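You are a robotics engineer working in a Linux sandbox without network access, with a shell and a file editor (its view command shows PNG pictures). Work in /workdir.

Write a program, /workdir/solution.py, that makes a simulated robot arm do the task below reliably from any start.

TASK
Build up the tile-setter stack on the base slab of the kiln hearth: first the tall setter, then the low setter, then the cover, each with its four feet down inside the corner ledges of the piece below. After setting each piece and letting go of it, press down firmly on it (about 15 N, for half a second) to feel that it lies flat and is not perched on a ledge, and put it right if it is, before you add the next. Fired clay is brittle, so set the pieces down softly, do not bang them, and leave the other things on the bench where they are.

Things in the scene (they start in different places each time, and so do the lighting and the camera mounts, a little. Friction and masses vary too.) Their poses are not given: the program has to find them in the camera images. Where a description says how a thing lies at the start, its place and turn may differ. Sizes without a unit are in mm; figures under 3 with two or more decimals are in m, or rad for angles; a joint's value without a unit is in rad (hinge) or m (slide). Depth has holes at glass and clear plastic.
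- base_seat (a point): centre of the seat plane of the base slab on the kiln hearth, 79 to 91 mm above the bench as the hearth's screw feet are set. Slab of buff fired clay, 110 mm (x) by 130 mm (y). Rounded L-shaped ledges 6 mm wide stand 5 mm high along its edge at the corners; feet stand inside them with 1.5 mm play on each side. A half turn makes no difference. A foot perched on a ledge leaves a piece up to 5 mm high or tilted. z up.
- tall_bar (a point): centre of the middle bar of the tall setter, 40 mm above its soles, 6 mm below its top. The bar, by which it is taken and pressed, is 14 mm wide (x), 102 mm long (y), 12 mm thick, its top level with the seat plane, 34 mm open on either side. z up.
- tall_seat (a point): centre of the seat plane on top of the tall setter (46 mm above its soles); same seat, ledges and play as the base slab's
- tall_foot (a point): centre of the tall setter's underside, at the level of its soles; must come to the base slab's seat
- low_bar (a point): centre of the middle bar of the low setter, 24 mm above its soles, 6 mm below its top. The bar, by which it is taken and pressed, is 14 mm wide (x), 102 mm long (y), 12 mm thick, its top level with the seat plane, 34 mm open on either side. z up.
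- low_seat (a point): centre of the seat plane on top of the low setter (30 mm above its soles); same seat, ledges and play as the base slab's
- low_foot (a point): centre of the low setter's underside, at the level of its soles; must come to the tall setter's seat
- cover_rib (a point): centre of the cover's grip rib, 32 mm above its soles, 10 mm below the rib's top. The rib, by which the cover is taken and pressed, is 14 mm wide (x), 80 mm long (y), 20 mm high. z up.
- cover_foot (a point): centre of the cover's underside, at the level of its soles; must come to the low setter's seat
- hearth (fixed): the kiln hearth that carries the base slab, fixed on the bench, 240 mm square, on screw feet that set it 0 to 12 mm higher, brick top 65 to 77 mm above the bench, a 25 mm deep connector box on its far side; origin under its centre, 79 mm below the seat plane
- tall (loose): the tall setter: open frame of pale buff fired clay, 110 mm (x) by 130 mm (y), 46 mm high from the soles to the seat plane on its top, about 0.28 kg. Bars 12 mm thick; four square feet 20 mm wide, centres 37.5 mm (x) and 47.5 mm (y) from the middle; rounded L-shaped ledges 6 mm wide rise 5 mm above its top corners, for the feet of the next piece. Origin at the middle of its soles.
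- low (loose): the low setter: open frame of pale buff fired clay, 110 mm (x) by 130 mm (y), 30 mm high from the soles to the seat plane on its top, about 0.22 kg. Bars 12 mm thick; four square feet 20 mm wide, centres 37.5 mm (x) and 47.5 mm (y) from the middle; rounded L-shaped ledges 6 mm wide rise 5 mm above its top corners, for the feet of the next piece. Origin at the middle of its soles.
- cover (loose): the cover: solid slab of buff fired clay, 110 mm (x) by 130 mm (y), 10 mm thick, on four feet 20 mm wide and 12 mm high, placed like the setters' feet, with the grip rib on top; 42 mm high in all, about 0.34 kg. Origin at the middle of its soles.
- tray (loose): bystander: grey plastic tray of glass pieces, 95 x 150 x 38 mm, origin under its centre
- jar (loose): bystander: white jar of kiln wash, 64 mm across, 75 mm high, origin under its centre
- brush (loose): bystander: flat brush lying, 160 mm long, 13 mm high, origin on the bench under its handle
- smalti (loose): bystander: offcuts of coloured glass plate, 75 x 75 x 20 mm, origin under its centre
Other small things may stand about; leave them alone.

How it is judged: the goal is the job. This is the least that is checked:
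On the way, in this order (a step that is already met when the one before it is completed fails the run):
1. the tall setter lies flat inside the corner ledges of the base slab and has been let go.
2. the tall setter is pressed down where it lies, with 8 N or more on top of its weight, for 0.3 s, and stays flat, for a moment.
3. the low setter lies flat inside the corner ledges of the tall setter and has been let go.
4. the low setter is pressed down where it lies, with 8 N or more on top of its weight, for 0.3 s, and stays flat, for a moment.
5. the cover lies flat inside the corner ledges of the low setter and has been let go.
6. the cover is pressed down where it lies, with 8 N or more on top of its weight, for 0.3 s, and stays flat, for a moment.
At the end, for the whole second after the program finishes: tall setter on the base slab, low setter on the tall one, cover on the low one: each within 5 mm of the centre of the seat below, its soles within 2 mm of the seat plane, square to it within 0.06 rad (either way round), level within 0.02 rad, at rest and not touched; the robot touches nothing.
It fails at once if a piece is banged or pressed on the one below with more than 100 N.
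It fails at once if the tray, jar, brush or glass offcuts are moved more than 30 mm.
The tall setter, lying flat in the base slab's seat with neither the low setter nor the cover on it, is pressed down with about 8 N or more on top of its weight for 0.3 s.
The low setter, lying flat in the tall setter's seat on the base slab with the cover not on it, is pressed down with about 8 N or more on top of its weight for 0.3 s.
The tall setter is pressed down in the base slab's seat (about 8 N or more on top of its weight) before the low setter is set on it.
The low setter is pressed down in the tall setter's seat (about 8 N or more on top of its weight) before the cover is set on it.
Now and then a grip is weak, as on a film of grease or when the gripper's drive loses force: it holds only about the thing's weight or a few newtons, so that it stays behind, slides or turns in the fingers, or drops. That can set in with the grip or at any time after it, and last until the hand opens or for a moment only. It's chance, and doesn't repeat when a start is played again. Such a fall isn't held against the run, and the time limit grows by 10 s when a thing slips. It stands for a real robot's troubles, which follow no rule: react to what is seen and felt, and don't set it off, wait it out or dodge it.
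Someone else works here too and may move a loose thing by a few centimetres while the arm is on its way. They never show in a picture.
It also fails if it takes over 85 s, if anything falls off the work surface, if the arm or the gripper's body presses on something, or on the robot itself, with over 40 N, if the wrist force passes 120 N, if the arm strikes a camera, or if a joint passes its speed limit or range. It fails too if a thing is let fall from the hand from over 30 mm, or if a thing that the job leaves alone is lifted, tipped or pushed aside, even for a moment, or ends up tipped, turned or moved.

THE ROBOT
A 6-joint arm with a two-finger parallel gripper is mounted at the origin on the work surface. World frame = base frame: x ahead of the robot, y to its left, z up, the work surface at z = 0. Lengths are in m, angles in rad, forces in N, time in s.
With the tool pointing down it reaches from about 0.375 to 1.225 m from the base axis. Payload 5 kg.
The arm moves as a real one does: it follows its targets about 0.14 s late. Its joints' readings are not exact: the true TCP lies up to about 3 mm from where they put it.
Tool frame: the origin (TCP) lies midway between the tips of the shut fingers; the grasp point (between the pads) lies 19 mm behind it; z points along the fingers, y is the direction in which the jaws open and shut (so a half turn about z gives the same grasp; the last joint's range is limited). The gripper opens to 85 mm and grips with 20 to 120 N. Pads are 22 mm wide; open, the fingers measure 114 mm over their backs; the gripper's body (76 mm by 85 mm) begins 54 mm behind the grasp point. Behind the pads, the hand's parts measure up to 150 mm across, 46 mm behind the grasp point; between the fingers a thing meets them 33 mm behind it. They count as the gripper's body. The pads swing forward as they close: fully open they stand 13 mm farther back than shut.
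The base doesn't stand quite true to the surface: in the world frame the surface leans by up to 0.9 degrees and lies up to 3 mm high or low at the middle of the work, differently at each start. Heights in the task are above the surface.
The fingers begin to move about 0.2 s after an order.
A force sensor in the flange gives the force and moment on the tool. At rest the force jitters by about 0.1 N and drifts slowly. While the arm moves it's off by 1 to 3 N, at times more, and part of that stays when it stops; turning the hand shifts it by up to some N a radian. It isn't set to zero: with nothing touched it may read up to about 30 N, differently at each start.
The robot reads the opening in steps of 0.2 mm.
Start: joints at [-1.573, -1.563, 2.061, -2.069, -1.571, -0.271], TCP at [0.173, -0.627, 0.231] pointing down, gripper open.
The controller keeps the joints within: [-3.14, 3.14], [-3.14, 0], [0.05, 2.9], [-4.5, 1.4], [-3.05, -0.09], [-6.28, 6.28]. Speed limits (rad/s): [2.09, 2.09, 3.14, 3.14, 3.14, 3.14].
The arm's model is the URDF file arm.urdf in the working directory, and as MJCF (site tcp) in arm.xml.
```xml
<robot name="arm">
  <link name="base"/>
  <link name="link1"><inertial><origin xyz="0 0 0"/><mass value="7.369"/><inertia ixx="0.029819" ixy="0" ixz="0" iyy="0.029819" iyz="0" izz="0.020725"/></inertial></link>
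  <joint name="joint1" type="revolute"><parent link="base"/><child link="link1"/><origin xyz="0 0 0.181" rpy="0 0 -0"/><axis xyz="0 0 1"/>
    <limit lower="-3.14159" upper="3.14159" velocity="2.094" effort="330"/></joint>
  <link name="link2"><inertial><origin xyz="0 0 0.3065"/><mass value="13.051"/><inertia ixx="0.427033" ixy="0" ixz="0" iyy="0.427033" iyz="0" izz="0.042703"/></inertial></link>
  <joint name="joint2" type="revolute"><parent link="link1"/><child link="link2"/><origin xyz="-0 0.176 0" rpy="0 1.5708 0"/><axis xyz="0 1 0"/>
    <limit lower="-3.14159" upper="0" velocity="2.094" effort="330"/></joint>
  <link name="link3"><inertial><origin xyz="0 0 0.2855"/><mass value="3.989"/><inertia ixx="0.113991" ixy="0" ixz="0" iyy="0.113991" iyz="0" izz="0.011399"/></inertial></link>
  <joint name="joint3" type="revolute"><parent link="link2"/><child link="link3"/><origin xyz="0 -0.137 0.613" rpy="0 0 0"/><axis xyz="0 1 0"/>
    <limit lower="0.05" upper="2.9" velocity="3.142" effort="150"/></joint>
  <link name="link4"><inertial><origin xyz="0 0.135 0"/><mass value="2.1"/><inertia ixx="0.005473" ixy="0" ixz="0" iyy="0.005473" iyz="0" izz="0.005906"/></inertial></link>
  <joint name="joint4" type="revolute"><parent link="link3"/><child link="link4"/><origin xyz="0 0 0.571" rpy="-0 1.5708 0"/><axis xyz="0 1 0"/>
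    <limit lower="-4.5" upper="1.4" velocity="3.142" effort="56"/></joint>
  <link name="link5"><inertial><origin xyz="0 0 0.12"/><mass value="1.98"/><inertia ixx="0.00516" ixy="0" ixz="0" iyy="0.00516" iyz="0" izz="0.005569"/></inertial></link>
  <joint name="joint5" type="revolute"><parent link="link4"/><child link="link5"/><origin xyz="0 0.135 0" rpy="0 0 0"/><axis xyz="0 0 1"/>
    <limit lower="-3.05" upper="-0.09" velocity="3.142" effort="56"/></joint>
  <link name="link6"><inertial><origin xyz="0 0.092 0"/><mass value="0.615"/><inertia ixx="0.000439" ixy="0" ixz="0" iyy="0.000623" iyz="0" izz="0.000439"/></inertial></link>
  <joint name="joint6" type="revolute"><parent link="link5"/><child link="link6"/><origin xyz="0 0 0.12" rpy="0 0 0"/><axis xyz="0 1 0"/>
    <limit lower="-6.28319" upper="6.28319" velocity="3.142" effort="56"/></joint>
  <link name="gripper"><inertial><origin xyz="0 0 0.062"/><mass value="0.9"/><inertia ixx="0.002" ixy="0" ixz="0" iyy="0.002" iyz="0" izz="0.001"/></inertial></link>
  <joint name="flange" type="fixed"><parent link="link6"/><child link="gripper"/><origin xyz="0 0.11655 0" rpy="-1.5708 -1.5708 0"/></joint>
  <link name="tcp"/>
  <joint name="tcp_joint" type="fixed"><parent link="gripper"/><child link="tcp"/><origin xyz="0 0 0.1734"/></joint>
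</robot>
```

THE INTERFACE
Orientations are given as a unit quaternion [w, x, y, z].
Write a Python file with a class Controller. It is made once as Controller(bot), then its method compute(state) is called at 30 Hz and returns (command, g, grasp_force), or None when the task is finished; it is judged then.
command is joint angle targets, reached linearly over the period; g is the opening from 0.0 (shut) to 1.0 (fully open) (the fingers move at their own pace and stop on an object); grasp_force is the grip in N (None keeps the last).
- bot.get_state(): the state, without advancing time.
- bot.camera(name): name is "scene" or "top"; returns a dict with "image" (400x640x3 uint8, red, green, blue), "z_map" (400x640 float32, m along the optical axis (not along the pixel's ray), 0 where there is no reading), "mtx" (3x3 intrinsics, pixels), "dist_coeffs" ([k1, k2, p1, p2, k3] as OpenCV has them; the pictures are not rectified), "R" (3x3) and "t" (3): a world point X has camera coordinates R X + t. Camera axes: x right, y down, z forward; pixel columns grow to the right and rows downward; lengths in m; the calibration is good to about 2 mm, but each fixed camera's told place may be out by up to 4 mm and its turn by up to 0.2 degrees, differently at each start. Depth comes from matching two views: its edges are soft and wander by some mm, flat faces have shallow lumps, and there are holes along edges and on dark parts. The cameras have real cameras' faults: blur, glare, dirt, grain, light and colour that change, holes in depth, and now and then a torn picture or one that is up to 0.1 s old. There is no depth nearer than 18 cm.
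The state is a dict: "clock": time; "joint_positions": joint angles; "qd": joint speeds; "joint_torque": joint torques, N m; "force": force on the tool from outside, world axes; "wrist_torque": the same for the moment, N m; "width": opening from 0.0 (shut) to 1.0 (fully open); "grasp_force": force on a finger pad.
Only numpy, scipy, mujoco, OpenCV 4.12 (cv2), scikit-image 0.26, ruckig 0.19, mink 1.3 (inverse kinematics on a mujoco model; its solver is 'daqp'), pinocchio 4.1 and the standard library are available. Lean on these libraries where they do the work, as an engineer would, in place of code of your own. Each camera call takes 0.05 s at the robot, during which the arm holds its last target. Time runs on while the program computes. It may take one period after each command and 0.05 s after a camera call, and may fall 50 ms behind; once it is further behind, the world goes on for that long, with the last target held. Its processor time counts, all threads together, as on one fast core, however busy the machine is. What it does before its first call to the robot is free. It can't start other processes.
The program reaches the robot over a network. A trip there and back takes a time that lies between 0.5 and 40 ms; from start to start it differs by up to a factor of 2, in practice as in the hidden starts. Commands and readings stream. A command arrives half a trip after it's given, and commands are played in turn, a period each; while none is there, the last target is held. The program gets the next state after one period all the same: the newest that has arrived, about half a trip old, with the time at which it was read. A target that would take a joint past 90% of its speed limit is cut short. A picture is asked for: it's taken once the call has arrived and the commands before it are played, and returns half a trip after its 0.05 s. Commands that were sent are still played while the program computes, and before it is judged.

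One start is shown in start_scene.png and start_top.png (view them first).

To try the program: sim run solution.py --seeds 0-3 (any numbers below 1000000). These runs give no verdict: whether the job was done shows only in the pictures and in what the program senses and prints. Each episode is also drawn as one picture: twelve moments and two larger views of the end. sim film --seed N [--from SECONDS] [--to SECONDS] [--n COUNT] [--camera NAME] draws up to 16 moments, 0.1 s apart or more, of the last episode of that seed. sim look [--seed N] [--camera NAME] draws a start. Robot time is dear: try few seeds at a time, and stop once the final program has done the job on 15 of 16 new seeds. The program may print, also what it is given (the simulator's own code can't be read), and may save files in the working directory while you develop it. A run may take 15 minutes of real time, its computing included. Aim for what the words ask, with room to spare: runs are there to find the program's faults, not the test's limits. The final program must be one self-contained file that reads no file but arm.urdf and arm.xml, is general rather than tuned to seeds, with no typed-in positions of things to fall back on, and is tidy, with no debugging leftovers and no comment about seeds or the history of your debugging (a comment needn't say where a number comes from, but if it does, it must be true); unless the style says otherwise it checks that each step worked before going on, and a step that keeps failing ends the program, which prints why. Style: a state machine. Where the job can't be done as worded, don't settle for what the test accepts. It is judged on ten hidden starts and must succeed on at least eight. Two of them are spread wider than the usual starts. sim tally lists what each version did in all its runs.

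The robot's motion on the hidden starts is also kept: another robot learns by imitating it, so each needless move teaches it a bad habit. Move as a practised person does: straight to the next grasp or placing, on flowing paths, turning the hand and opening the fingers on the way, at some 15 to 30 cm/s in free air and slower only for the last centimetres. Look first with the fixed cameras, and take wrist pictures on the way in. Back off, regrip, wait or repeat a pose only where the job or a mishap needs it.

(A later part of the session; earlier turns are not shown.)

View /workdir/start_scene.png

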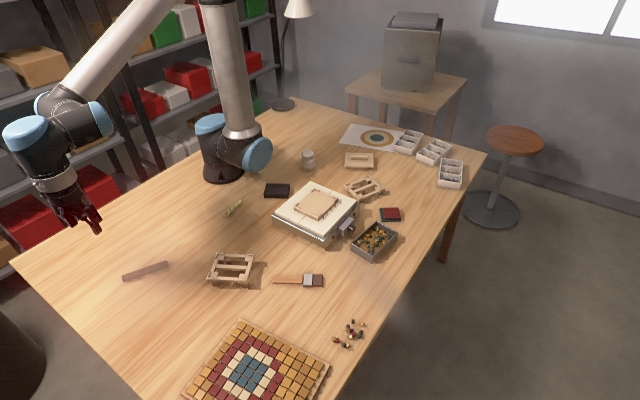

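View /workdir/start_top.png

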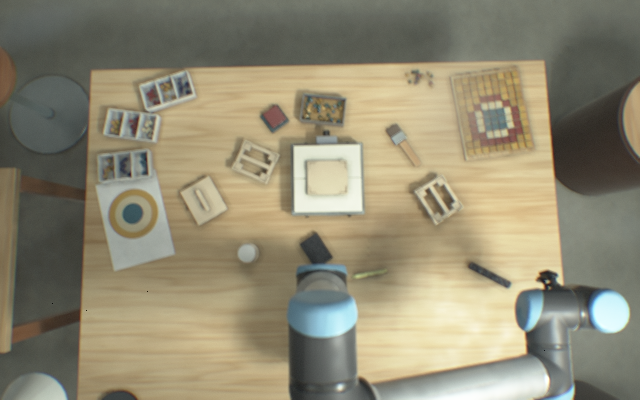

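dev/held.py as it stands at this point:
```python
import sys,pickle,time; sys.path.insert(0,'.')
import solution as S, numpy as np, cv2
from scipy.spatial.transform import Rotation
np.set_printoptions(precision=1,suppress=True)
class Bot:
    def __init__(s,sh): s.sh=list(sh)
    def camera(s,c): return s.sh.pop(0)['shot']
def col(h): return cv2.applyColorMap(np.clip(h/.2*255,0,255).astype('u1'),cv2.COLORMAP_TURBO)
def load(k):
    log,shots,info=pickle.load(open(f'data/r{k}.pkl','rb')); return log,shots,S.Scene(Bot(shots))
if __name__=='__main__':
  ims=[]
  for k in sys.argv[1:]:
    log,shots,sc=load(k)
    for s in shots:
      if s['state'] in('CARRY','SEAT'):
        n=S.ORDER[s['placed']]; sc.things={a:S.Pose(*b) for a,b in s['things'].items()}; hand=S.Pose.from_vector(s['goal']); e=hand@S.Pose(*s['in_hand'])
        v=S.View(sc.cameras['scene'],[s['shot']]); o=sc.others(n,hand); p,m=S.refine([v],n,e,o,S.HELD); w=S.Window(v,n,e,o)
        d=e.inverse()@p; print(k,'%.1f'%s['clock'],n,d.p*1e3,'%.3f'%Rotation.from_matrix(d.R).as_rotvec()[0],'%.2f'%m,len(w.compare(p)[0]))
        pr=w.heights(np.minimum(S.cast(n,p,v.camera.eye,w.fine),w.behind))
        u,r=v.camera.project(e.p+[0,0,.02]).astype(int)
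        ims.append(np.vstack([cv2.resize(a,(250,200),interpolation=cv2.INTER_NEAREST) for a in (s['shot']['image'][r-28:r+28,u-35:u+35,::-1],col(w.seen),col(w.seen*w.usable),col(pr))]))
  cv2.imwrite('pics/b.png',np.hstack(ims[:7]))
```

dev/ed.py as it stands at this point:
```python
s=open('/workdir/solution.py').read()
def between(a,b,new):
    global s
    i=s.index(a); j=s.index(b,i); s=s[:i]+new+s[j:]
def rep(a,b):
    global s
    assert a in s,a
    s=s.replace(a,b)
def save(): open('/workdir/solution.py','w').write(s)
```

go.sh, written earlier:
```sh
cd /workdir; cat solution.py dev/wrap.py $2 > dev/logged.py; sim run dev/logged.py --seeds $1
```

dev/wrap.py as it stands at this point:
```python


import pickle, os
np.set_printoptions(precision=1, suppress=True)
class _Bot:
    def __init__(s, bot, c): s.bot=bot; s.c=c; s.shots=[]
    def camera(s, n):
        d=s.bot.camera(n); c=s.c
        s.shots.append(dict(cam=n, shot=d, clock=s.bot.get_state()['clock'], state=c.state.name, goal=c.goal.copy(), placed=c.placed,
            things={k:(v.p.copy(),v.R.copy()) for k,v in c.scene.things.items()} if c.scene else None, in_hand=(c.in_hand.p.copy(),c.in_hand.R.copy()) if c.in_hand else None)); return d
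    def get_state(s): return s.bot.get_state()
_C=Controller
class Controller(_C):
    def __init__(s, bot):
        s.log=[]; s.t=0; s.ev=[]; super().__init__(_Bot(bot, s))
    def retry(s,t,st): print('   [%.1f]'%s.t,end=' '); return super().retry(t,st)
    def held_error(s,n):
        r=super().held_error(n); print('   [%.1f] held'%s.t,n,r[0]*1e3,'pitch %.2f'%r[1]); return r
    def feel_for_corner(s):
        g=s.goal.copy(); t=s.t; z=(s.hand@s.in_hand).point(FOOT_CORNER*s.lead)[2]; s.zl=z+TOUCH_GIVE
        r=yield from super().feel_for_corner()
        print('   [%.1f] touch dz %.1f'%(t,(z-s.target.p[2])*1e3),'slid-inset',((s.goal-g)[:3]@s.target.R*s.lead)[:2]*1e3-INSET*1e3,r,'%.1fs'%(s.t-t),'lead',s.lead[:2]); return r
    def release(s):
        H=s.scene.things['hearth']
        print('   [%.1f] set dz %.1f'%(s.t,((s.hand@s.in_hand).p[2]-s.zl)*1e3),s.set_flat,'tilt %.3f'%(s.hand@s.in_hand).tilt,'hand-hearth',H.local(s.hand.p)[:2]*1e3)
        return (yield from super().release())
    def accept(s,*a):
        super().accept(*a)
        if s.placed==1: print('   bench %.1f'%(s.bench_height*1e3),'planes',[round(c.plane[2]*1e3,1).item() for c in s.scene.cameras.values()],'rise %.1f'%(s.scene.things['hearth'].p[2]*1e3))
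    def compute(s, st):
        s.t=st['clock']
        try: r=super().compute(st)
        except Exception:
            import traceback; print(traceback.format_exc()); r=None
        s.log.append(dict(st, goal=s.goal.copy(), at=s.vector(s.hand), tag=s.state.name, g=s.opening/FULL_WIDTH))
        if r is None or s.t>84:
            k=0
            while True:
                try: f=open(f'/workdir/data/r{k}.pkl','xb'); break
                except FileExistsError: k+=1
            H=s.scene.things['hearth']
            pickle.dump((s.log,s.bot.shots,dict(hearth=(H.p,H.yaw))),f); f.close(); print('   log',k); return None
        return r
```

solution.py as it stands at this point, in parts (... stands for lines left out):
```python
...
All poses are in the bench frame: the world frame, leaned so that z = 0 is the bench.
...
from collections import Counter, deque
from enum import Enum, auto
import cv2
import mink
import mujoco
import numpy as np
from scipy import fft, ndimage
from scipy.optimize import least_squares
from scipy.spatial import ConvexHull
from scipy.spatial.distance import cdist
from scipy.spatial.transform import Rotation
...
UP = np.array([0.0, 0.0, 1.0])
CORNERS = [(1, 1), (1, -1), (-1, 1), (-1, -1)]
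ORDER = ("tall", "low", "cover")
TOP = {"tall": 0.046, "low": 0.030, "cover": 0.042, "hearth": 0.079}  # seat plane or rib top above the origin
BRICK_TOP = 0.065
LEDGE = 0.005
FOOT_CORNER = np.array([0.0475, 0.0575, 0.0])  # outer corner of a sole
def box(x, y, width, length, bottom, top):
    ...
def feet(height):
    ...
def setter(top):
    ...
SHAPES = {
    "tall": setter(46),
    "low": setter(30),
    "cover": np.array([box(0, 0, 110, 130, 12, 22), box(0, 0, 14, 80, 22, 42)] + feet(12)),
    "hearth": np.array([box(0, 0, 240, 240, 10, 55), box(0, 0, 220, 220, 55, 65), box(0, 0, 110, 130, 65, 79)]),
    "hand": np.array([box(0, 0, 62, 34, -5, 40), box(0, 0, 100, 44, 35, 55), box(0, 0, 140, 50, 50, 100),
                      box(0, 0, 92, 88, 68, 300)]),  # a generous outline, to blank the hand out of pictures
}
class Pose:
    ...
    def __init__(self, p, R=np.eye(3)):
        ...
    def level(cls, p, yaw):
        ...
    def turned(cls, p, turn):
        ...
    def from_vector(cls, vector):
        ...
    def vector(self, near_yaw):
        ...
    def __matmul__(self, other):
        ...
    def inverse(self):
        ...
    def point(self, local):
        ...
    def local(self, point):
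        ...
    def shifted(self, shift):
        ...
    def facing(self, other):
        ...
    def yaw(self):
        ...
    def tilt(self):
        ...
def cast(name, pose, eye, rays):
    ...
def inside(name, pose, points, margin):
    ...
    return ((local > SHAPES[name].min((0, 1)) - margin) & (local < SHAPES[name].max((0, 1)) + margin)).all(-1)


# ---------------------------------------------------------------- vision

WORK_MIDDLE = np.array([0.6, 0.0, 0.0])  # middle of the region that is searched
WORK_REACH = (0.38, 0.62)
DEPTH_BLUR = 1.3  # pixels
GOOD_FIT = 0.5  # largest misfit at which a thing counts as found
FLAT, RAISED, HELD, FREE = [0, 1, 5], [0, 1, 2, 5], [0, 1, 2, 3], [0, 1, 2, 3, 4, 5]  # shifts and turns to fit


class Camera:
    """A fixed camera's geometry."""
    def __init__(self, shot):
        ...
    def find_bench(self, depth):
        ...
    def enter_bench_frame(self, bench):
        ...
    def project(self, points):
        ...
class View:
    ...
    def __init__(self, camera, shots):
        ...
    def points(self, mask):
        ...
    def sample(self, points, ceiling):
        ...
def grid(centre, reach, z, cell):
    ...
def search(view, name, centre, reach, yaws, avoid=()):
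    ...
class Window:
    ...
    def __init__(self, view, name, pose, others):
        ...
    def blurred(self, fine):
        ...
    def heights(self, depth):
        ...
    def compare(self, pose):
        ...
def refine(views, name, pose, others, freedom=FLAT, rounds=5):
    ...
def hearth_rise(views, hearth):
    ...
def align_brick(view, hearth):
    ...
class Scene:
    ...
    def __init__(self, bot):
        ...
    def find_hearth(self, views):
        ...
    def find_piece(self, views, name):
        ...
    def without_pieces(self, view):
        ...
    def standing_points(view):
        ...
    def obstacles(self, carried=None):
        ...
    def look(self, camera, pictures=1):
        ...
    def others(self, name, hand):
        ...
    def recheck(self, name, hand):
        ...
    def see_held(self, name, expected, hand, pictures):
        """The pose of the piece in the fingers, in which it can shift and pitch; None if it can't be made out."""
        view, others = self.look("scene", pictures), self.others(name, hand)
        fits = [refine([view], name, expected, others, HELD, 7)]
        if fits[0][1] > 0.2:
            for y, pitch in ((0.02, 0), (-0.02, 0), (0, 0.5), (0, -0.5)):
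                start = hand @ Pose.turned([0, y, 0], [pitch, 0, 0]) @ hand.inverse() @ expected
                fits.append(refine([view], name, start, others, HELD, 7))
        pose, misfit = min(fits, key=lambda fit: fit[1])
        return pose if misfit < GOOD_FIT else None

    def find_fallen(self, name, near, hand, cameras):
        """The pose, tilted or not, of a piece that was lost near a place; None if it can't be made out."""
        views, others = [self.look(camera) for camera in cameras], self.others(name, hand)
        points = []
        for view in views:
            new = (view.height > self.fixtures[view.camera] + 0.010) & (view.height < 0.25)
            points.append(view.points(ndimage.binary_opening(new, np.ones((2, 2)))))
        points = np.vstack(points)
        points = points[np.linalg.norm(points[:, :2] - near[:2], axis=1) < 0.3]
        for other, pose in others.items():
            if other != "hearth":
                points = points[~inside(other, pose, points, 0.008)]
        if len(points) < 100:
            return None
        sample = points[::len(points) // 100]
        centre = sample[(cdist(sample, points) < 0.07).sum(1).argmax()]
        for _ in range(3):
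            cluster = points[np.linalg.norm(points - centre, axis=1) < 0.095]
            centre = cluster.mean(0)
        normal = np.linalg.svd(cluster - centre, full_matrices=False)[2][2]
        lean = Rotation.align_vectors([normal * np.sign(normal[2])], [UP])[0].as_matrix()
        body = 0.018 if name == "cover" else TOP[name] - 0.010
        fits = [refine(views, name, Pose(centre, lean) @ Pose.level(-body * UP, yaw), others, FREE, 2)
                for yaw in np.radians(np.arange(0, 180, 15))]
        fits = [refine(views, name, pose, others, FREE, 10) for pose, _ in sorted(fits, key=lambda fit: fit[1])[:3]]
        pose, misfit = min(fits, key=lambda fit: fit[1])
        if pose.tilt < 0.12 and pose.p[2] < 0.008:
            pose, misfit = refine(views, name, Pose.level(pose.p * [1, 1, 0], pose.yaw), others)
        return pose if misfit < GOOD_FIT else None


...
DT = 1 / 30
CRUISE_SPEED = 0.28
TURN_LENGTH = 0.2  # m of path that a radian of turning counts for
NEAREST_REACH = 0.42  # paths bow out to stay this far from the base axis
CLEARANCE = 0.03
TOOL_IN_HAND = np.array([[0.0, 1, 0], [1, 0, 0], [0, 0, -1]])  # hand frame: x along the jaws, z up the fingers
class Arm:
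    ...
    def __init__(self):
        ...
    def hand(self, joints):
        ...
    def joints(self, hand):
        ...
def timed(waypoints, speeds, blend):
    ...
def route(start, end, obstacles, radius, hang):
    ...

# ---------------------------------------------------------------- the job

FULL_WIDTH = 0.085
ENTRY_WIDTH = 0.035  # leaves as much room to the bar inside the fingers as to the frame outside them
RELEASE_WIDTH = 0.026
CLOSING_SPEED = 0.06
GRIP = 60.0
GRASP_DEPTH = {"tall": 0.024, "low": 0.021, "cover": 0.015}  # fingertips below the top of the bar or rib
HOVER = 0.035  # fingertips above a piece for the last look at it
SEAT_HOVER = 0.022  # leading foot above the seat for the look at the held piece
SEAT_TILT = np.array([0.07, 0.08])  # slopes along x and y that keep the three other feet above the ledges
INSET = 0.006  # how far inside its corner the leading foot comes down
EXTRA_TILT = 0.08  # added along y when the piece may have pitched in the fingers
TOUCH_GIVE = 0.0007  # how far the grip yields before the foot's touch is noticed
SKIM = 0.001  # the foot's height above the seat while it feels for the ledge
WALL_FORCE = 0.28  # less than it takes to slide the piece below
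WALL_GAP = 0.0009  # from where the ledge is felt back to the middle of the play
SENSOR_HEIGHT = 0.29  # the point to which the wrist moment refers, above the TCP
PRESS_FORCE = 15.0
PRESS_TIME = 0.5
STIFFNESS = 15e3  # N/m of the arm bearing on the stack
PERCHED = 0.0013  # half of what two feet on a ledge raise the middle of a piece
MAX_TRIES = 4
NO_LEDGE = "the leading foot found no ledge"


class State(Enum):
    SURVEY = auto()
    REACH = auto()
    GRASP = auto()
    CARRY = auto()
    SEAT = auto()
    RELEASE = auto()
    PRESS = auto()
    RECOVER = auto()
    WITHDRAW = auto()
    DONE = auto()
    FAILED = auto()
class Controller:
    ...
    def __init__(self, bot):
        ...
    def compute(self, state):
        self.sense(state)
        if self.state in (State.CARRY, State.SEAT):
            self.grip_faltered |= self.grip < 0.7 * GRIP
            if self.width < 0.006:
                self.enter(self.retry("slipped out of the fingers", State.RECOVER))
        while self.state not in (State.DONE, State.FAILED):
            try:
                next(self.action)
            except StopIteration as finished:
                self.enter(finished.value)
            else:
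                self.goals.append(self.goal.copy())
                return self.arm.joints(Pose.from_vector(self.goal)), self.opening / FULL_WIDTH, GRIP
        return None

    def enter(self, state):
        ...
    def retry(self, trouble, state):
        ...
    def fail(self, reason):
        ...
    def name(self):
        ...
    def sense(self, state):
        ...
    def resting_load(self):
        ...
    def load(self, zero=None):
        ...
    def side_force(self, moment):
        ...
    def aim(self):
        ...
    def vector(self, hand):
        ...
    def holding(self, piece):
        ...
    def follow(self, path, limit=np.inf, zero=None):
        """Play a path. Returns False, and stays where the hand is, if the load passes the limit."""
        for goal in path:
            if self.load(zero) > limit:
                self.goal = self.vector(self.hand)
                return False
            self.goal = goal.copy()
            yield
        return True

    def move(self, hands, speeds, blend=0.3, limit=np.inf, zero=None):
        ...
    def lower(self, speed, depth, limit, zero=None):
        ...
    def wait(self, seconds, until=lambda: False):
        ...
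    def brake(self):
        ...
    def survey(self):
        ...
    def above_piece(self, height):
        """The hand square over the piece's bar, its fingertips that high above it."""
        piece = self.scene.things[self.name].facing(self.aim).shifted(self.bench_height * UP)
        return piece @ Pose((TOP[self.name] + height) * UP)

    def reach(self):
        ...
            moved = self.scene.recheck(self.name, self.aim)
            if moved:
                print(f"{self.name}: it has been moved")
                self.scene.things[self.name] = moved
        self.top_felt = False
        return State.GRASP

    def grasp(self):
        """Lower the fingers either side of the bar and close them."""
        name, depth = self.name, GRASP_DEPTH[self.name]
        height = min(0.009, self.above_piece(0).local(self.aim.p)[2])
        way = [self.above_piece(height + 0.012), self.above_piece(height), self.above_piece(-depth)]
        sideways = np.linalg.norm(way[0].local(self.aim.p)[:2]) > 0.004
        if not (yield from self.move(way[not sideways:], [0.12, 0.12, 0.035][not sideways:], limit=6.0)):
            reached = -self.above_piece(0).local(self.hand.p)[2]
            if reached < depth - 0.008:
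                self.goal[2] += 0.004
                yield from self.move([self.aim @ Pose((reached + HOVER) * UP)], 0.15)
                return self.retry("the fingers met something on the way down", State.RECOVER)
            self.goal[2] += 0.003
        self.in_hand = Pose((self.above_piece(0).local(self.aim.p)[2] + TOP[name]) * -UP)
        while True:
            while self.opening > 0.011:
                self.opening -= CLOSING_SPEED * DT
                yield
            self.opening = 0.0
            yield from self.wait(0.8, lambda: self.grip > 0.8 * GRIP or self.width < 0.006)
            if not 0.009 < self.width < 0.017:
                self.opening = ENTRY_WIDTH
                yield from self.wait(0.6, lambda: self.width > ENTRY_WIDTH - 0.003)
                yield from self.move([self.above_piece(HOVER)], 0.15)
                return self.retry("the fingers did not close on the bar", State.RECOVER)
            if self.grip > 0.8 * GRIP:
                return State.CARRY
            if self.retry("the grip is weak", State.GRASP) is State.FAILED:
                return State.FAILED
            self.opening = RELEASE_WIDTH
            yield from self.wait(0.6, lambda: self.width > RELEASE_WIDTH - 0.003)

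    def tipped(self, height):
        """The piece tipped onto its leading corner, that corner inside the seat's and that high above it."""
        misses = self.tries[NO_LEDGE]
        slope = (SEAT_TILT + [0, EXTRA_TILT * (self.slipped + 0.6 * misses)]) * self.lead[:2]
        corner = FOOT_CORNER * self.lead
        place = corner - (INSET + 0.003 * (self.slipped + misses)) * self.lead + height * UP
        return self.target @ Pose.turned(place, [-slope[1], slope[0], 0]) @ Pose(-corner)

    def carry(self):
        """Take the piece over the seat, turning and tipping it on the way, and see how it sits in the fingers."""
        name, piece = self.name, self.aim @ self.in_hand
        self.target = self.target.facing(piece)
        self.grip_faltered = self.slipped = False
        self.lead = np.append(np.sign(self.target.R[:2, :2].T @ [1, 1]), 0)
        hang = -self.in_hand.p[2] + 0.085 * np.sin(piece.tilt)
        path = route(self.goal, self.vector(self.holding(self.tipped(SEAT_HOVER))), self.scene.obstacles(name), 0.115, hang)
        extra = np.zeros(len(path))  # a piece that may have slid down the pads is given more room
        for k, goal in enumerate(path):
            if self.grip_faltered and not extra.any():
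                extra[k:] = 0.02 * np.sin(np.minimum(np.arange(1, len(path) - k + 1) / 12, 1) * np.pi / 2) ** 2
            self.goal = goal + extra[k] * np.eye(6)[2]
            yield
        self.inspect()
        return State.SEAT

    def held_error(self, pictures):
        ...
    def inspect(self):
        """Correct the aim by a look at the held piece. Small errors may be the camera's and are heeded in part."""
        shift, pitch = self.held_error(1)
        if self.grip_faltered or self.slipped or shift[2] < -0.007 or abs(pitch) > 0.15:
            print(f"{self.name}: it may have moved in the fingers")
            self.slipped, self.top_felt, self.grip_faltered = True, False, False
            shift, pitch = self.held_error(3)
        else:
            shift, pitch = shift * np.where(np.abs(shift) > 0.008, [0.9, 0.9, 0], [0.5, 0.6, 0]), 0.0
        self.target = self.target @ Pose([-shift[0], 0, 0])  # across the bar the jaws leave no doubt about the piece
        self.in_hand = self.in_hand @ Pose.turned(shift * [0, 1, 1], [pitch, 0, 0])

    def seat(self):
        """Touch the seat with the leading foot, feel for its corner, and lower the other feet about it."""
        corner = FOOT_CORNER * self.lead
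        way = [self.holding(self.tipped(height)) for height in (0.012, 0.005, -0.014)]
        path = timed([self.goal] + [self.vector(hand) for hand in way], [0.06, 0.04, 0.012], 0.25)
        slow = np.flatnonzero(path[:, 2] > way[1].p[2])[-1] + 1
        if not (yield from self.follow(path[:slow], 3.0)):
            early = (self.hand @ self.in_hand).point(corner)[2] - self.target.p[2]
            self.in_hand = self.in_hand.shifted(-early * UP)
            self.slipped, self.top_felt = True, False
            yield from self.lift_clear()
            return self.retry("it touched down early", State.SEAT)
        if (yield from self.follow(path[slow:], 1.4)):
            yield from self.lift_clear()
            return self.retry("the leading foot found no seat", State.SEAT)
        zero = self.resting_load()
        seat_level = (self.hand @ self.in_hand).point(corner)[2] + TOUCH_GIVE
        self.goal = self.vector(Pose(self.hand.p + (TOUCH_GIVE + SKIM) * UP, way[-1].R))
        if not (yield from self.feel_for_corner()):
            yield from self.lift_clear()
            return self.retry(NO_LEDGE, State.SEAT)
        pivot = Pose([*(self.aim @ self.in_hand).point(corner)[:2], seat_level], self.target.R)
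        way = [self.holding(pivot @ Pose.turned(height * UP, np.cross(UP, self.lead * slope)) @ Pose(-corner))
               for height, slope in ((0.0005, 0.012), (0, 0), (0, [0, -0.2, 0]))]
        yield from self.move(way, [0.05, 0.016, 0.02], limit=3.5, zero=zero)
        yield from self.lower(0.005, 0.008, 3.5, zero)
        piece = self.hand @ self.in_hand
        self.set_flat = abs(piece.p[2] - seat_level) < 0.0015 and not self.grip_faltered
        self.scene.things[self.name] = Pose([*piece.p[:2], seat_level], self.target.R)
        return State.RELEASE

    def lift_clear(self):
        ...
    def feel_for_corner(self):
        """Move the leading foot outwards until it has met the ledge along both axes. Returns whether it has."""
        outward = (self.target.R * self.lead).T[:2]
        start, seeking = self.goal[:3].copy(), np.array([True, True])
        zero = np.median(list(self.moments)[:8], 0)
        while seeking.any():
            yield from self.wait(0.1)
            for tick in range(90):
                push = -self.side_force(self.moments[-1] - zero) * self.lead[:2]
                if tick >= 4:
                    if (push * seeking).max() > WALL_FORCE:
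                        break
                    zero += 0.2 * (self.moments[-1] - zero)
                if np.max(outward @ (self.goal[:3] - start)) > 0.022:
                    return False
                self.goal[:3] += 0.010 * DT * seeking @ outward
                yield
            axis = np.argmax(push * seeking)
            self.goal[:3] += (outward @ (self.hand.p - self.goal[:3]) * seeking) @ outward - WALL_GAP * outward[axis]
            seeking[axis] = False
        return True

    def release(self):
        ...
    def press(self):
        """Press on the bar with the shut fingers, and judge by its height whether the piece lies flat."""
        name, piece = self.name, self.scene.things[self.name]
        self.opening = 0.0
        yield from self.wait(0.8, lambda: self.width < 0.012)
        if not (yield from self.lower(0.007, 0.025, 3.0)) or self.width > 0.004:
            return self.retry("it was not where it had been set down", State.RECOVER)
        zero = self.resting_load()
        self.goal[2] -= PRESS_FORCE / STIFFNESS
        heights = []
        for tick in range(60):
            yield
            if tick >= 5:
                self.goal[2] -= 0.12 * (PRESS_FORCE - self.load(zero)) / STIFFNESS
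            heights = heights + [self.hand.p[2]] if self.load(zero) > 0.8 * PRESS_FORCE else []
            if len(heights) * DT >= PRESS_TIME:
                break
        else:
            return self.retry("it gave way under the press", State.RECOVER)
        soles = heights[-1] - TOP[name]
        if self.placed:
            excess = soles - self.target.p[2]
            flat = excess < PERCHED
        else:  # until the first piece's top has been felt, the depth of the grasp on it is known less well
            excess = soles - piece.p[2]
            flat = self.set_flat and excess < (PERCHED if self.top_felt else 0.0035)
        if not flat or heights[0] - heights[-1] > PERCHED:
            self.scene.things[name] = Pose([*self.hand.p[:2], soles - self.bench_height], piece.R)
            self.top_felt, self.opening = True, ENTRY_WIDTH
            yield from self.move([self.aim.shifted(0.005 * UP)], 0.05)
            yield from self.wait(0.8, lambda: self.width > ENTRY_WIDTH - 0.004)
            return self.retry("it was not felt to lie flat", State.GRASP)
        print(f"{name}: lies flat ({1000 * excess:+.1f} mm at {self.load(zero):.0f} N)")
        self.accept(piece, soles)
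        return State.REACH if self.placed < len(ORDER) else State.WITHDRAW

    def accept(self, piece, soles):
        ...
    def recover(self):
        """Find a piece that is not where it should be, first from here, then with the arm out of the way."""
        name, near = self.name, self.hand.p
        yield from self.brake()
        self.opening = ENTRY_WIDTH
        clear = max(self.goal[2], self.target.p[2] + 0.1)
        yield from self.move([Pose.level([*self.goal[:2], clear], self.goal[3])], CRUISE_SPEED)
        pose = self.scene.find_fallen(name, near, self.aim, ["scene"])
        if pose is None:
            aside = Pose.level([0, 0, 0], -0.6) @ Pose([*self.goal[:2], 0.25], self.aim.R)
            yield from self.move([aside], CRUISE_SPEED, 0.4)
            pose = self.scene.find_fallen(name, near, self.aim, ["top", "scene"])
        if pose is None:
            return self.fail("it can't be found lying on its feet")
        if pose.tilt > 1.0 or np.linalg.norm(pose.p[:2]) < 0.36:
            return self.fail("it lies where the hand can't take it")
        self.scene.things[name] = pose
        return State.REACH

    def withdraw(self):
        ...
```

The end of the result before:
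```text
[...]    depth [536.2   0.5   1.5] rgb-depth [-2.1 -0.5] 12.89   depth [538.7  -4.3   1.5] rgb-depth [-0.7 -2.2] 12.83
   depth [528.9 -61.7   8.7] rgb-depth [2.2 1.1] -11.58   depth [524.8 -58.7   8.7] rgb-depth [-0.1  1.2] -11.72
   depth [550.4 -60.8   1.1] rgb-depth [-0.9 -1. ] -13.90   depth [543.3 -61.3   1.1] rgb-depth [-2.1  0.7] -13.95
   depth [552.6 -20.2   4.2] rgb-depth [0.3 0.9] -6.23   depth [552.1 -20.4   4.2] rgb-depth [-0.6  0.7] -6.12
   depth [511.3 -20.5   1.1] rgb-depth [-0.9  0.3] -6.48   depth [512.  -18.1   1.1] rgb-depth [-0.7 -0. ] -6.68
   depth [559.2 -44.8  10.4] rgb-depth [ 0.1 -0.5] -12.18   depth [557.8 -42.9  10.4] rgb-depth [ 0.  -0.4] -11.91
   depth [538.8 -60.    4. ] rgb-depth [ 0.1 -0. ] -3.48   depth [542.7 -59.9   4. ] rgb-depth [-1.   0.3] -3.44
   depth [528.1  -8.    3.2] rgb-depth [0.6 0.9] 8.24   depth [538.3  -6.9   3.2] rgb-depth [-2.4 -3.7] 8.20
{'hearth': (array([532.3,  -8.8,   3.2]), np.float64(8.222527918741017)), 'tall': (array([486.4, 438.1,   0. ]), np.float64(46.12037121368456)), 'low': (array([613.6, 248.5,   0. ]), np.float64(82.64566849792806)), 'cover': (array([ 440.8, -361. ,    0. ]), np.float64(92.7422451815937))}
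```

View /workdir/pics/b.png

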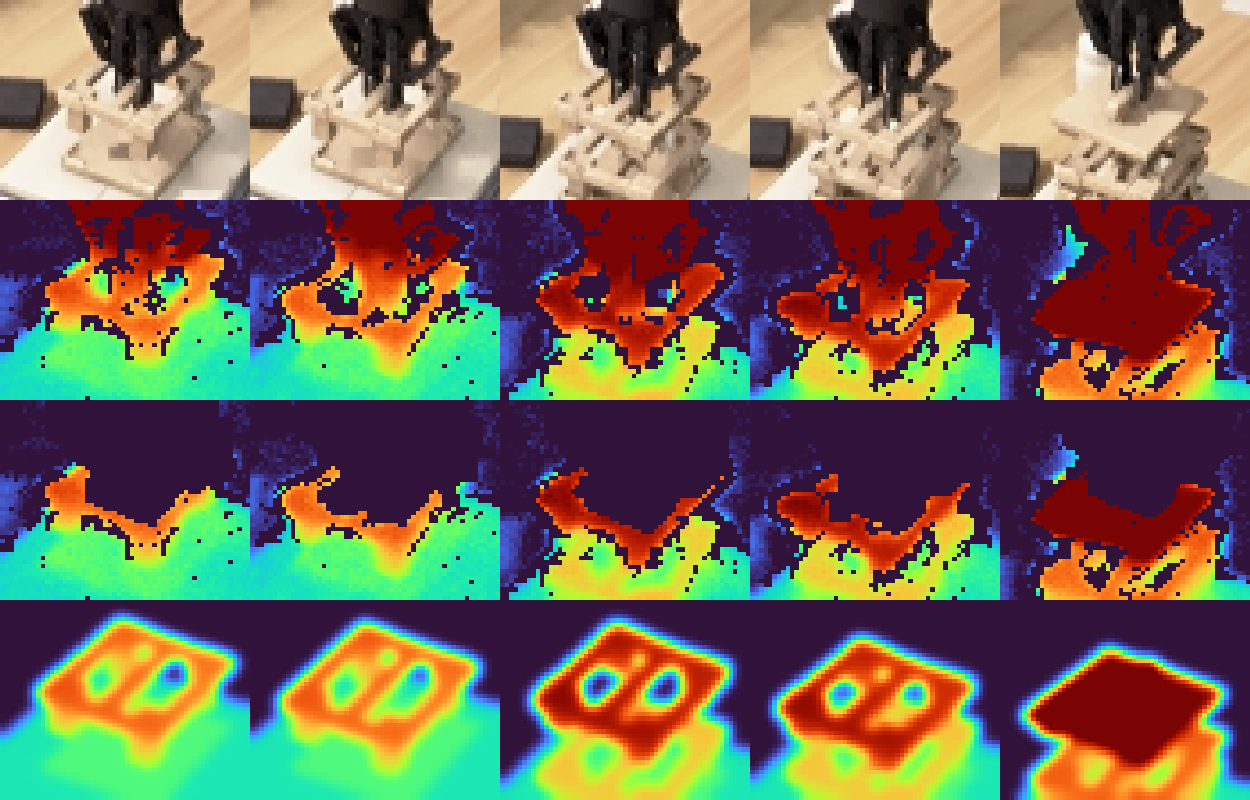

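```bash
cd /workdir; cat > dev/scan.py <<'E'
import sys; sys.path.insert(0,'dev')
from held import *
np.set_printoptions(precision=2)
D=[load(k) for k in (0,1,2,3,4,5,6,7)]
for blur in (.9,1.1,1.3,1.6):
  S.DEPTH_BLUR=blur; E=[];M=[];M2=[]
  for log,shots,sc in D:
    for s in shots:
      if s['state']=='REACH':
        n=S.ORDER[s['placed']]; sc.things={a:S.Pose(*b) for a,b in s['things'].items()}; hand=S.Pose.from_vector(s['goal']); e=sc.things[n]
        v=S.View(sc.cameras['scene'],[s['shot']]); p,m=S.refine([v],n,e,sc.others(n,hand))
        if np.linalg.norm(p.p-e.p)<.012: E.append((p.p-e.p)[:2]*1e3); M.append(m)
  print(blur,np.mean(E,0),np.std(E,0),np.mean(M))
E
OMP_NUM_THREADS=1 OPENBLAS_NUM_THREADS=1 python dev/scan.py
python - <<'E'
import sys; sys.path.insert(0,'dev')
from ed import *
rep("""            shift, pitch = shift * np.where(np.abs(shift) > 0.008, [0.9, 0.9, 0], [0.5, 0.6, 0]), 0.0
""","""            shift, pitch = (shift - np.clip(0.4 * shift, -0.004, 0.004)) * [1, 1, 0], 0.0
        if self.placed:  # across the bar, seating the last piece has shown the place better than the camera can
            shift[0] = 0.0
""")
rep("(INSET + 0.003 * (self.slipped + misses))","(INSET + 0.003 * self.slipped + 0.004 * misses)")
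rep("> 0.022:\n                    return False","> 0.026:\n                    return False")
rep("""        return piece @ Pose((TOP[self.name] + height) * UP)
""","""        sideways = (0.0, 0.0, 0.006, -0.006)[self.tries[BLOCKED]]  # if a fresh look did not help, the camera is off
        return piece @ Pose([sideways, 0, TOP[self.name] + height])
""")
rep('self.retry("the fingers met something on the way down", State.RECOVER)','self.retry(BLOCKED, State.RECOVER)')
rep('NO_LEDGE = "the','BLOCKED = "the fingers met something on the way down"\nNO_LEDGE = "the')
save()
E
cat > dev/f_block.py <<'E'

_D=Controller
class Controller(_D):
    done=set()
    def grasp(s):
        if s.name not in s.done:
            s.done.add(s.name); off={'tall':[.016,0,0],'low':[0,.02,0],'cover':[-.02,0,0]}[s.name]
            print('   INJECT misplaced belief',off); s.scene.things[s.name]=s.scene.things[s.name]@Pose(off)
        return (yield from super().grasp())
E
sh dev/go.sh 9 dev/f_block.py
```

```text
0.9 [-0.89  1.13] [1.43 2.43] 0.23031823
1.1 [-0.9   1.16] [1.49 2.49] 0.22443122
1.3 [-0.92  1.17] [1.57 2.58] 0.22493635
1.6 [-0.93  1.19] [1.66 2.71] 0.23852012
seed 9: ran (46.73 s, 0.45 s of it while the program computed)
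  peaks (forces smoothed over 0.04 s; joint_speed as a share of its limit): {'wrist_N': 58.84, 'joint_speed': 0.31}; upsets: ['tall was moved 22 mm at 1.8 s']
  printed:
    tall: it has been moved
       INJECT misplaced belief [0.016, 0, 0]
       [3.9] tall: the fingers met something on the way down
       [10.3] held 1 [ 2.4 -0.9  1.7] pitch -0.01
       [11.4] touch dz -0.3 slid-inset [ 0.5 -0.6] True 1.3s lead [-1. -1.]
       [13.5] set dz -0.1 True tilt 0.004 hand-hearth [ 1.6 -1.1]
    tall: lies flat (-1.6 mm at 15 N)
       bench -1.2 planes [3.7, -2.2] rise 6.5
       INJECT misplaced belief [0, 0.02, 0]
       [23.1] held 1 [ 1.5 24.3  2.8] pitch 0.05
       [24.4] touch dz 0.3 slid-inset [1.  0.4] True 1.3s lead [-1. -1.]
       [26.5] set dz 0.2 True tilt 0.003 hand-hearth [ 2.4 20.3]
    low: lies flat (+0.0 mm at 15 N)
       INJECT misplaced belief [-0.02, 0, 0]
       [32.3] cover: the fingers met something on the way down
       [39.2] held 1 [-2.4  3.1  2.8] pitch 0.02
       [40.2] touch dz 0.9 slid-inset [ 1.8 -0.6] True 1.4s lead [-1. -1.]
       [42.4] set dz 0.4 True tilt 0.005 hand-hearth [4.  1.6]
    cover: lies flat (+0.1 mm at 14 N)
    The stack is complete
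       log 9
seed 9 drawn, picture: /workdir/pics/film_20_9.png
1 run
```

```bash
cd /workdir; python - <<'E'
import sys; sys.path.insert(0,'dev')
from ed import *
rep("""                self.goal[2] += 0.004
                yield from self.move([self.aim @ Pose((reached + HOVER) * UP)], 0.15)""","""                self.goal[2] += 0.008
                yield from self.move([self.aim @ Pose((reached + HOVER) * UP)], 0.15)""")
rep("DEPTH_BLUR = 1.3","DEPTH_BLUR = 1.2")
save()
E
cat > dev/f_drop.py <<'E'

_D=Controller
class Controller(_D):
    done=set(); left=0; WHEN=__WHEN__
    def compute(s,st):
        r=super().compute(st)
        if r is None: return r
        if s.state is State.CARRY and s.name not in s.done and s.name in s.WHEN:
            if np.linalg.norm(s.goal[:2]-s.target.p[:2])<s.WHEN[s.name] and s.hand.p[2]>s.scene.things[s.name].p[2]+.0:
                s.done.add(s.name); s.left=4; print('   [%.1f] INJECT drop'%s.t)
        if s.left>0: s.left-=1; return r[0],.22,r[2]
        return r
    def recover(s):
        f=s.scene.find_fallen
        def spy(*a):
            p=f(*a); print('   [%.1f] fallen'%s.t,a[-1],None if p is None else (s.scene.things['hearth'].local(p.p)*1e3,round(p.tilt,2))); return p
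        s.scene.find_fallen=spy
        r=yield from super().recover()
        del s.scene.find_fallen; return r
E
sed "s/__WHEN__/{'tall':9,'low':.3}/" dev/f_drop.py > dev/f.py; sh dev/go.sh 10 dev/f.py
```

```text
seed 10: ran (47.02 s, 0.31 s of it while the program computed)
  peaks (forces smoothed over 0.04 s; joint_speed as a share of its limit): {'wrist_N': 16.83, 'joint_speed': 0.5}
  printed:
       [6.8] INJECT drop
       [9.0] held 1 [  3.3  -2.7 -18.3] pitch 0.02
    tall: it may have moved in the fingers
       [9.0] held 3 [  3.5  -2.6 -19.5] pitch 0.02
       [10.7] touch dz -3.8 slid-inset [0.  6.9] True 1.9s lead [-1. -1.]
       [13.5] set dz 1.4 True tilt 0.017 hand-hearth [0.7 1.3]
    tall: lies flat (+3.2 mm at 15 N)
       bench 0.2 planes [0.3, 0.6] rise 8.1
       [21.0] INJECT drop
       [21.5] low: slipped out of the fingers
       [22.1] fallen ['scene'] (array([ -56.9, -232.2,   -8.1]), np.float64(0.0))
       [27.4] held 1 [ 1.7 -6.3 -1.2] pitch 0.05
       [28.6] touch dz -1.3 slid-inset [1.6 1.3] True 1.4s lead [-1. -1.]
       [30.7] set dz 0.5 True tilt 0.005 hand-hearth [1.7 1.8]
    low: lies flat (+0.0 mm at 15 N)
       [39.3] held 1 [-0.1 -2.6  0.7] pitch 0.04
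       [40.3] touch dz 0.9 slid-inset [ 2.6 -0.6] True 1.5s lead [-1. -1.]
       [42.7] set dz -0.3 True tilt 0.005 hand-hearth [4.1 3.3]
    cover: lies flat (+0.1 mm at 14 N)
    The stack is complete
       log 10
seed 10 drawn, picture: /workdir/pics/film_21_10.png
1 run
```

```bash
cd /workdir; sed "s/__WHEN__/{'tall':.21,'cover':.22}/" dev/f_drop.py > dev/f.py; sh dev/go.sh 11 dev/f.py; sed "s/__WHEN__/{'tall':.12,'low':.16}/" dev/f_drop.py > dev/f.py; sh dev/go.sh 12 dev/f.py
```

```text
seed 11: ran (53.55 s, 0.47 s of it while the program computed)
  peaks (forces smoothed over 0.04 s; joint_speed as a share of its limit): {'wrist_N': 21.99, 'joint_speed': 0.52}
  printed:
       [7.6] INJECT drop
       [8.0] tall: slipped out of the fingers
       [8.6] fallen ['scene'] (array([  3.9, 180.3,  -6.9]), np.float64(0.0))
       [14.6] held 1 [2.9 8.5 3.4] pitch -0.03
       [15.7] touch dz -0.3 slid-inset [3.3 7.1] True 1.9s lead [-1. -1.]
       [18.4] set dz 0.4 True tilt 0.006 hand-hearth [ 4.8 12.3]
    tall: lies flat (-3.4 mm at 14 N)
       bench -3.0 planes [-6.4, -4.5] rise 6.9
       [28.5] held 1 [-2.7 -4.3  5.2] pitch 0.02
       [29.7] touch dz -0.1 slid-inset [ 1.1 -0.4] True 1.3s lead [-1. -1.]
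       [31.8] set dz 0.5 True tilt 0.005 hand-hearth [5.7 4.2]
    low: lies flat (+0.0 mm at 15 N)
       [39.4] INJECT drop
       [39.9] cover: slipped out of the fingers
       [40.4] fallen ['scene'] (array([-18.6, 210.7,  -6.9]), np.float64(0.0))
       [45.8] held 1 [ 0.5 -5.1  2.5] pitch 0.01
       [46.9] touch dz -0.2 slid-inset [1.7 3.8] True 1.6s lead [-1. -1.]
       [49.3] set dz 0.5 True tilt 0.005 hand-hearth [7.2 7.6]
    cover: lies flat (+0.1 mm at 15 N)
    The stack is complete
       log 11
seed 11 drawn, picture: /workdir/pics/film_22_11.png
1 run
seed 12: stopped at 36.44 s: the force at the wrist passed 120 N (36.44 s, 0.43 s of it while the program computed)
  peaks (forces smoothed over 0.04 s; joint_speed as a share of its limit): {'wrist_N': 121.42, 'joint_speed': 0.53}
  printed:
       [6.0] INJECT drop
       [6.4] tall: slipped out of the fingers
       [7.0] fallen ['scene'] (array([-15.1, -71.7,  63.8]), np.float64(0.3))
       [11.5] held 1 [ 0.4 -2.3  1.5] pitch -0.03
       [13.1] touch dz -6.1 slid-inset [-4.4  2.9] True 1.5s lead [-1. -1.]
       [15.2] set dz 2.8 False tilt 0.033 hand-hearth [-3.9  2.2]
       [17.7] tall: it was not felt to lie flat
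       [20.0] held 1 [-0.5 -0.2 -7. ] pitch 0.02
       [21.0] touch dz 1.0 slid-inset [-3.1  4.2] True 1.6s lead [-1. -1.]
       [23.5] set dz 0.0 True tilt 0.003 hand-hearth [-3.4  4.2]
    tall: lies flat (-0.1 mm at 14 N)
       bench 1.6 planes [4.8, 3.1] rise 1.8
       [32.0] INJECT drop
       [32.4] low: slipped out of the fingers
       [33.0] fallen ['scene'] (array([-82.5, 261.1, -10.7]), np.float64(0.14))
seed 12 drawn, picture: /workdir/pics/film_23_12.png
1 run
```

```bash
cd /workdir; ls data; sim film --seed 12 --from 31.9 --to 36.4 --n 12
```

View /workdir/pics/film_23_12.png

```text
cap0.pkl
cap1.pkl
cap2.pkl
cap3.pkl
cap4.pkl
cap5.pkl
cap6.pkl
cap7.pkl
exp0.pkl
exp1.pkl
r0.pkl
r1.pkl
r10.pkl
r11.pkl
r2.pkl
r3.pkl
r4.pkl
r5.pkl
r6.pkl
r7.pkl
r8.pkl
r9.pkl
picture: /workdir/pics/part_0_12.png
```

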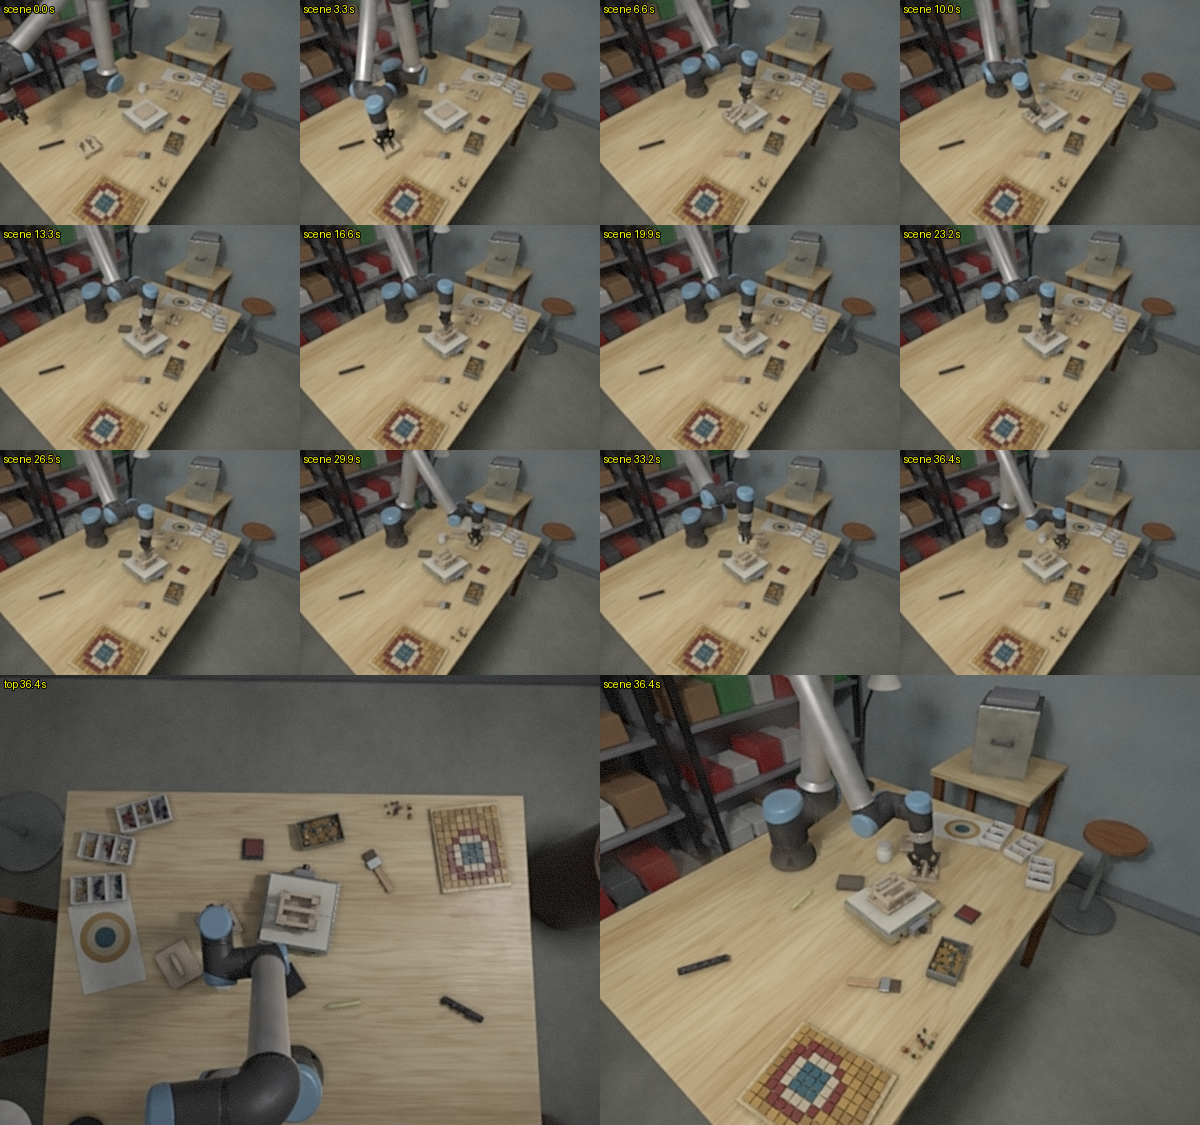

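View /workdir/pics/part_0_12.png

```bash
cd /workdir; sim film --seed 12 --from 31.9 --to 36.4 --n 9 --camera top
```

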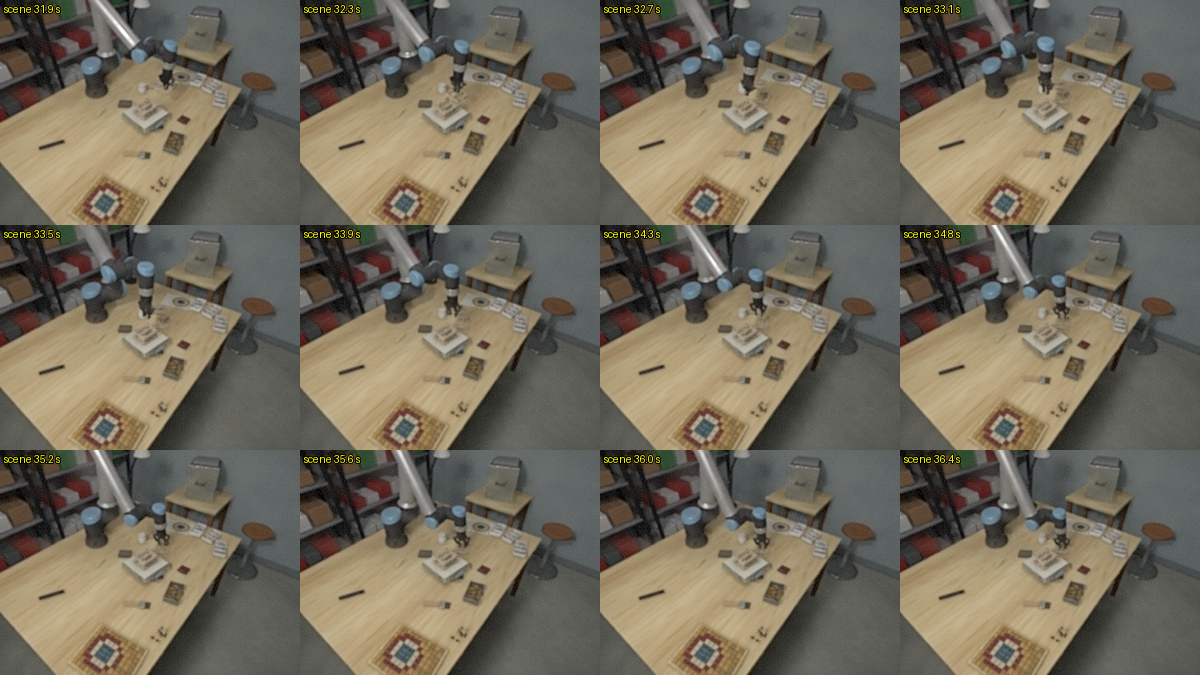

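```text
picture: /workdir/pics/part_1_12.png
```

```bash
cd /workdir; python - <<'E'
import sys; sys.path.insert(0,'dev')
from ed import *
rep("def find_fallen(self, name, near, hand, cameras):","def find_fallen(self, name, near, hand):")
rep("[self.look(camera) for camera in cameras]","[self.look(camera, 2) for camera in self.cameras]")
between("        if pose.tilt < 0.12 and","        return pose if misfit < GOOD_FIT else None\n\n\n# ---",'''        flat, flat_misfit = refine(views, name, Pose.level(pose.p * [1, 1, 0], pose.yaw), others)
        if flat_misfit < 1.25 * misfit:
            pose, misfit = flat, flat_misfit
        sunk = min(0.0, pose.point([FOOT_CORNER * (i, j, 0) for i, j in CORNERS])[:, 2].min())
        pose = pose.shifted(-sunk * UP)
''')
rep('near, self.aim, ["scene"])','near, self.aim)')
rep('near, self.aim, ["top", "scene"])','near, self.aim)')
between("    def grasp","    def tipped",'''    def grasp(self):
        """Lower the fingers either side of the bar and close them."""
        depth, start = GRASP_DEPTH[self.name], self.above_piece(0).local(self.aim.p)
        way, speeds = [self.above_piece(min(0.009, start[2])), self.above_piece(-depth)], [0.12, 0.035]
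        if np.linalg.norm(start[:2]) > 0.004:
            way, speeds = [self.above_piece(0.022)] + way, [0.12] + speeds
        arrived = yield from self.move(way, speeds, limit=6.0)
        if not arrived:
            reached = -self.above_piece(0).local(self.hand.p)[2]
            if reached < depth - 0.008:
                self.goal[2] += 0.008
                yield from self.move([self.aim @ Pose((reached + HOVER) * UP)], 0.15)
                return self.retry(BLOCKED, State.RECOVER)
            self.goal[2] += 0.004
        while True:
            yield from self.close_fingers()
            if not 0.009 < self.width < 0.017:
                yield from self.open_fingers(ENTRY_WIDTH)
                yield from self.move([self.above_piece(HOVER)], 0.15)
                return self.retry("the fingers did not close on the bar", State.RECOVER)
            if self.grip > FIRM_GRIP:
                break
            if self.retry("the grip is weak", State.GRASP) is State.FAILED:
                return State.FAILED
            yield from self.open_fingers(RELEASE_WIDTH)
        self.in_hand = Pose(-(self.above_piece(0).local(self.aim.p)[2] + TOP[self.name]) * UP)
        return State.CARRY

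    def close_fingers(self):
        """Close gently. The pads swing forward as they close, so the hand gives way if they bear on something."""
        zero = self.resting_load()
        for _ in range(round(1.2 / DT)):
            self.opening = self.opening - CLOSING_SPEED * DT if self.opening > 0.011 else 0.0
            self.goal[2] += 0.4 * max(0.0, self.load(zero) - 6.0) / STIFFNESS
            yield
            if self.grip > FIRM_GRIP or self.width < 0.006:
                break
        self.opening = 0.0

    def open_fingers(self, width):
        self.opening = width
        yield from self.wait(0.8, lambda: self.width > width - 0.004)

''')
rep("self.grip < 0.7 * GRIP","self.grip < FIRM_GRIP")
rep("GRIP = 60.0\n","GRIP = 60.0\nFIRM_GRIP = 50.0\n")
rep("""        self.grip_faltered = self.slipped = False
""","""        self.grip_faltered, self.slipped = False, piece.tilt > 0.01
""")
rep("""            self.top_felt, self.opening = True, ENTRY_WIDTH
            yield from self.move([self.aim.shifted(0.005 * UP)], 0.05)
            yield from self.wait(0.8, lambda: self.width > ENTRY_WIDTH - 0.004)
""","""            self.top_felt = True
            yield from self.move([self.aim.shifted(0.005 * UP)], 0.05)
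            yield from self.open_fingers(ENTRY_WIDTH)
""")
save()
E
sed -i "s/%s.t,a\[-1\],None/%s.t,None/" dev/f_drop.py
python - <<'E'
s=open('/workdir/dev/wrap.py').read()
s=s.replace("if r is None or s.t>84:","if r is None or s.t>84 or abs(s.load())>95:")
open('/workdir/dev/wrap.py','w').write(s)
E
sed "s/__WHEN__/{'tall':.17,'low':.16}/" dev/f_drop.py > dev/f.py; sh dev/go.sh 12-13 dev/f.py
```

```text
seed 12: ran (15.8 s, 0.99 s of it while the program computed)
  peaks (forces smoothed over 0.04 s; joint_speed as a share of its limit): {'wrist_N': 11.63, 'joint_speed': 0.5}
  printed:
       [5.0] tall: slipped out of the fingers
       [5.8] fallen (array([ -43.5, -427.7,   -1.8]), np.float64(0.0))
       [10.8] INJECT drop
       [11.3] tall: slipped out of the fingers
       [11.9] fallen None
       [13.8] fallen (array([ -17.7, -124.1,   54.3]), np.float64(1.33))
    Stopped at the tall piece: it lies where the hand can't take it
       log 12
seed 13: ran (30.9 s, 1.07 s of it while the program computed)
  peaks (forces smoothed over 0.04 s; joint_speed as a share of its limit): {'wrist_N': 7.53, 'joint_speed': 0.29}; upsets: ['tall was moved 32 mm at 1.8 s']
  printed:
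    tall: it has been moved
       [6.2] INJECT drop
       [6.6] tall: slipped out of the fingers
       [7.2] fallen (array([-146.9, -253.1,   -7.1]), np.float64(0.03))
       [12.6] tall: the fingers did not close on the bar
       [13.5] fallen (array([-149.2, -253.9,   -5.6]), np.float64(0.04))
       [18.2] tall: the fingers did not close on the bar
       [19.1] fallen (array([-149.2, -255.3,   -7.9]), np.float64(0.01))
       [23.9] tall: the fingers did not close on the bar
       [24.8] fallen (array([-149.5, -254.8,   -7.4]), np.float64(0.02))
       [29.6] Stopped at the tall piece: the fingers did not close on the bar, 4 times
       log 13
seed 12 drawn, picture: /workdir/pics/film_25_12.png
seed 13 drawn, picture: /workdir/pics/film_25_13.png
2 run
```

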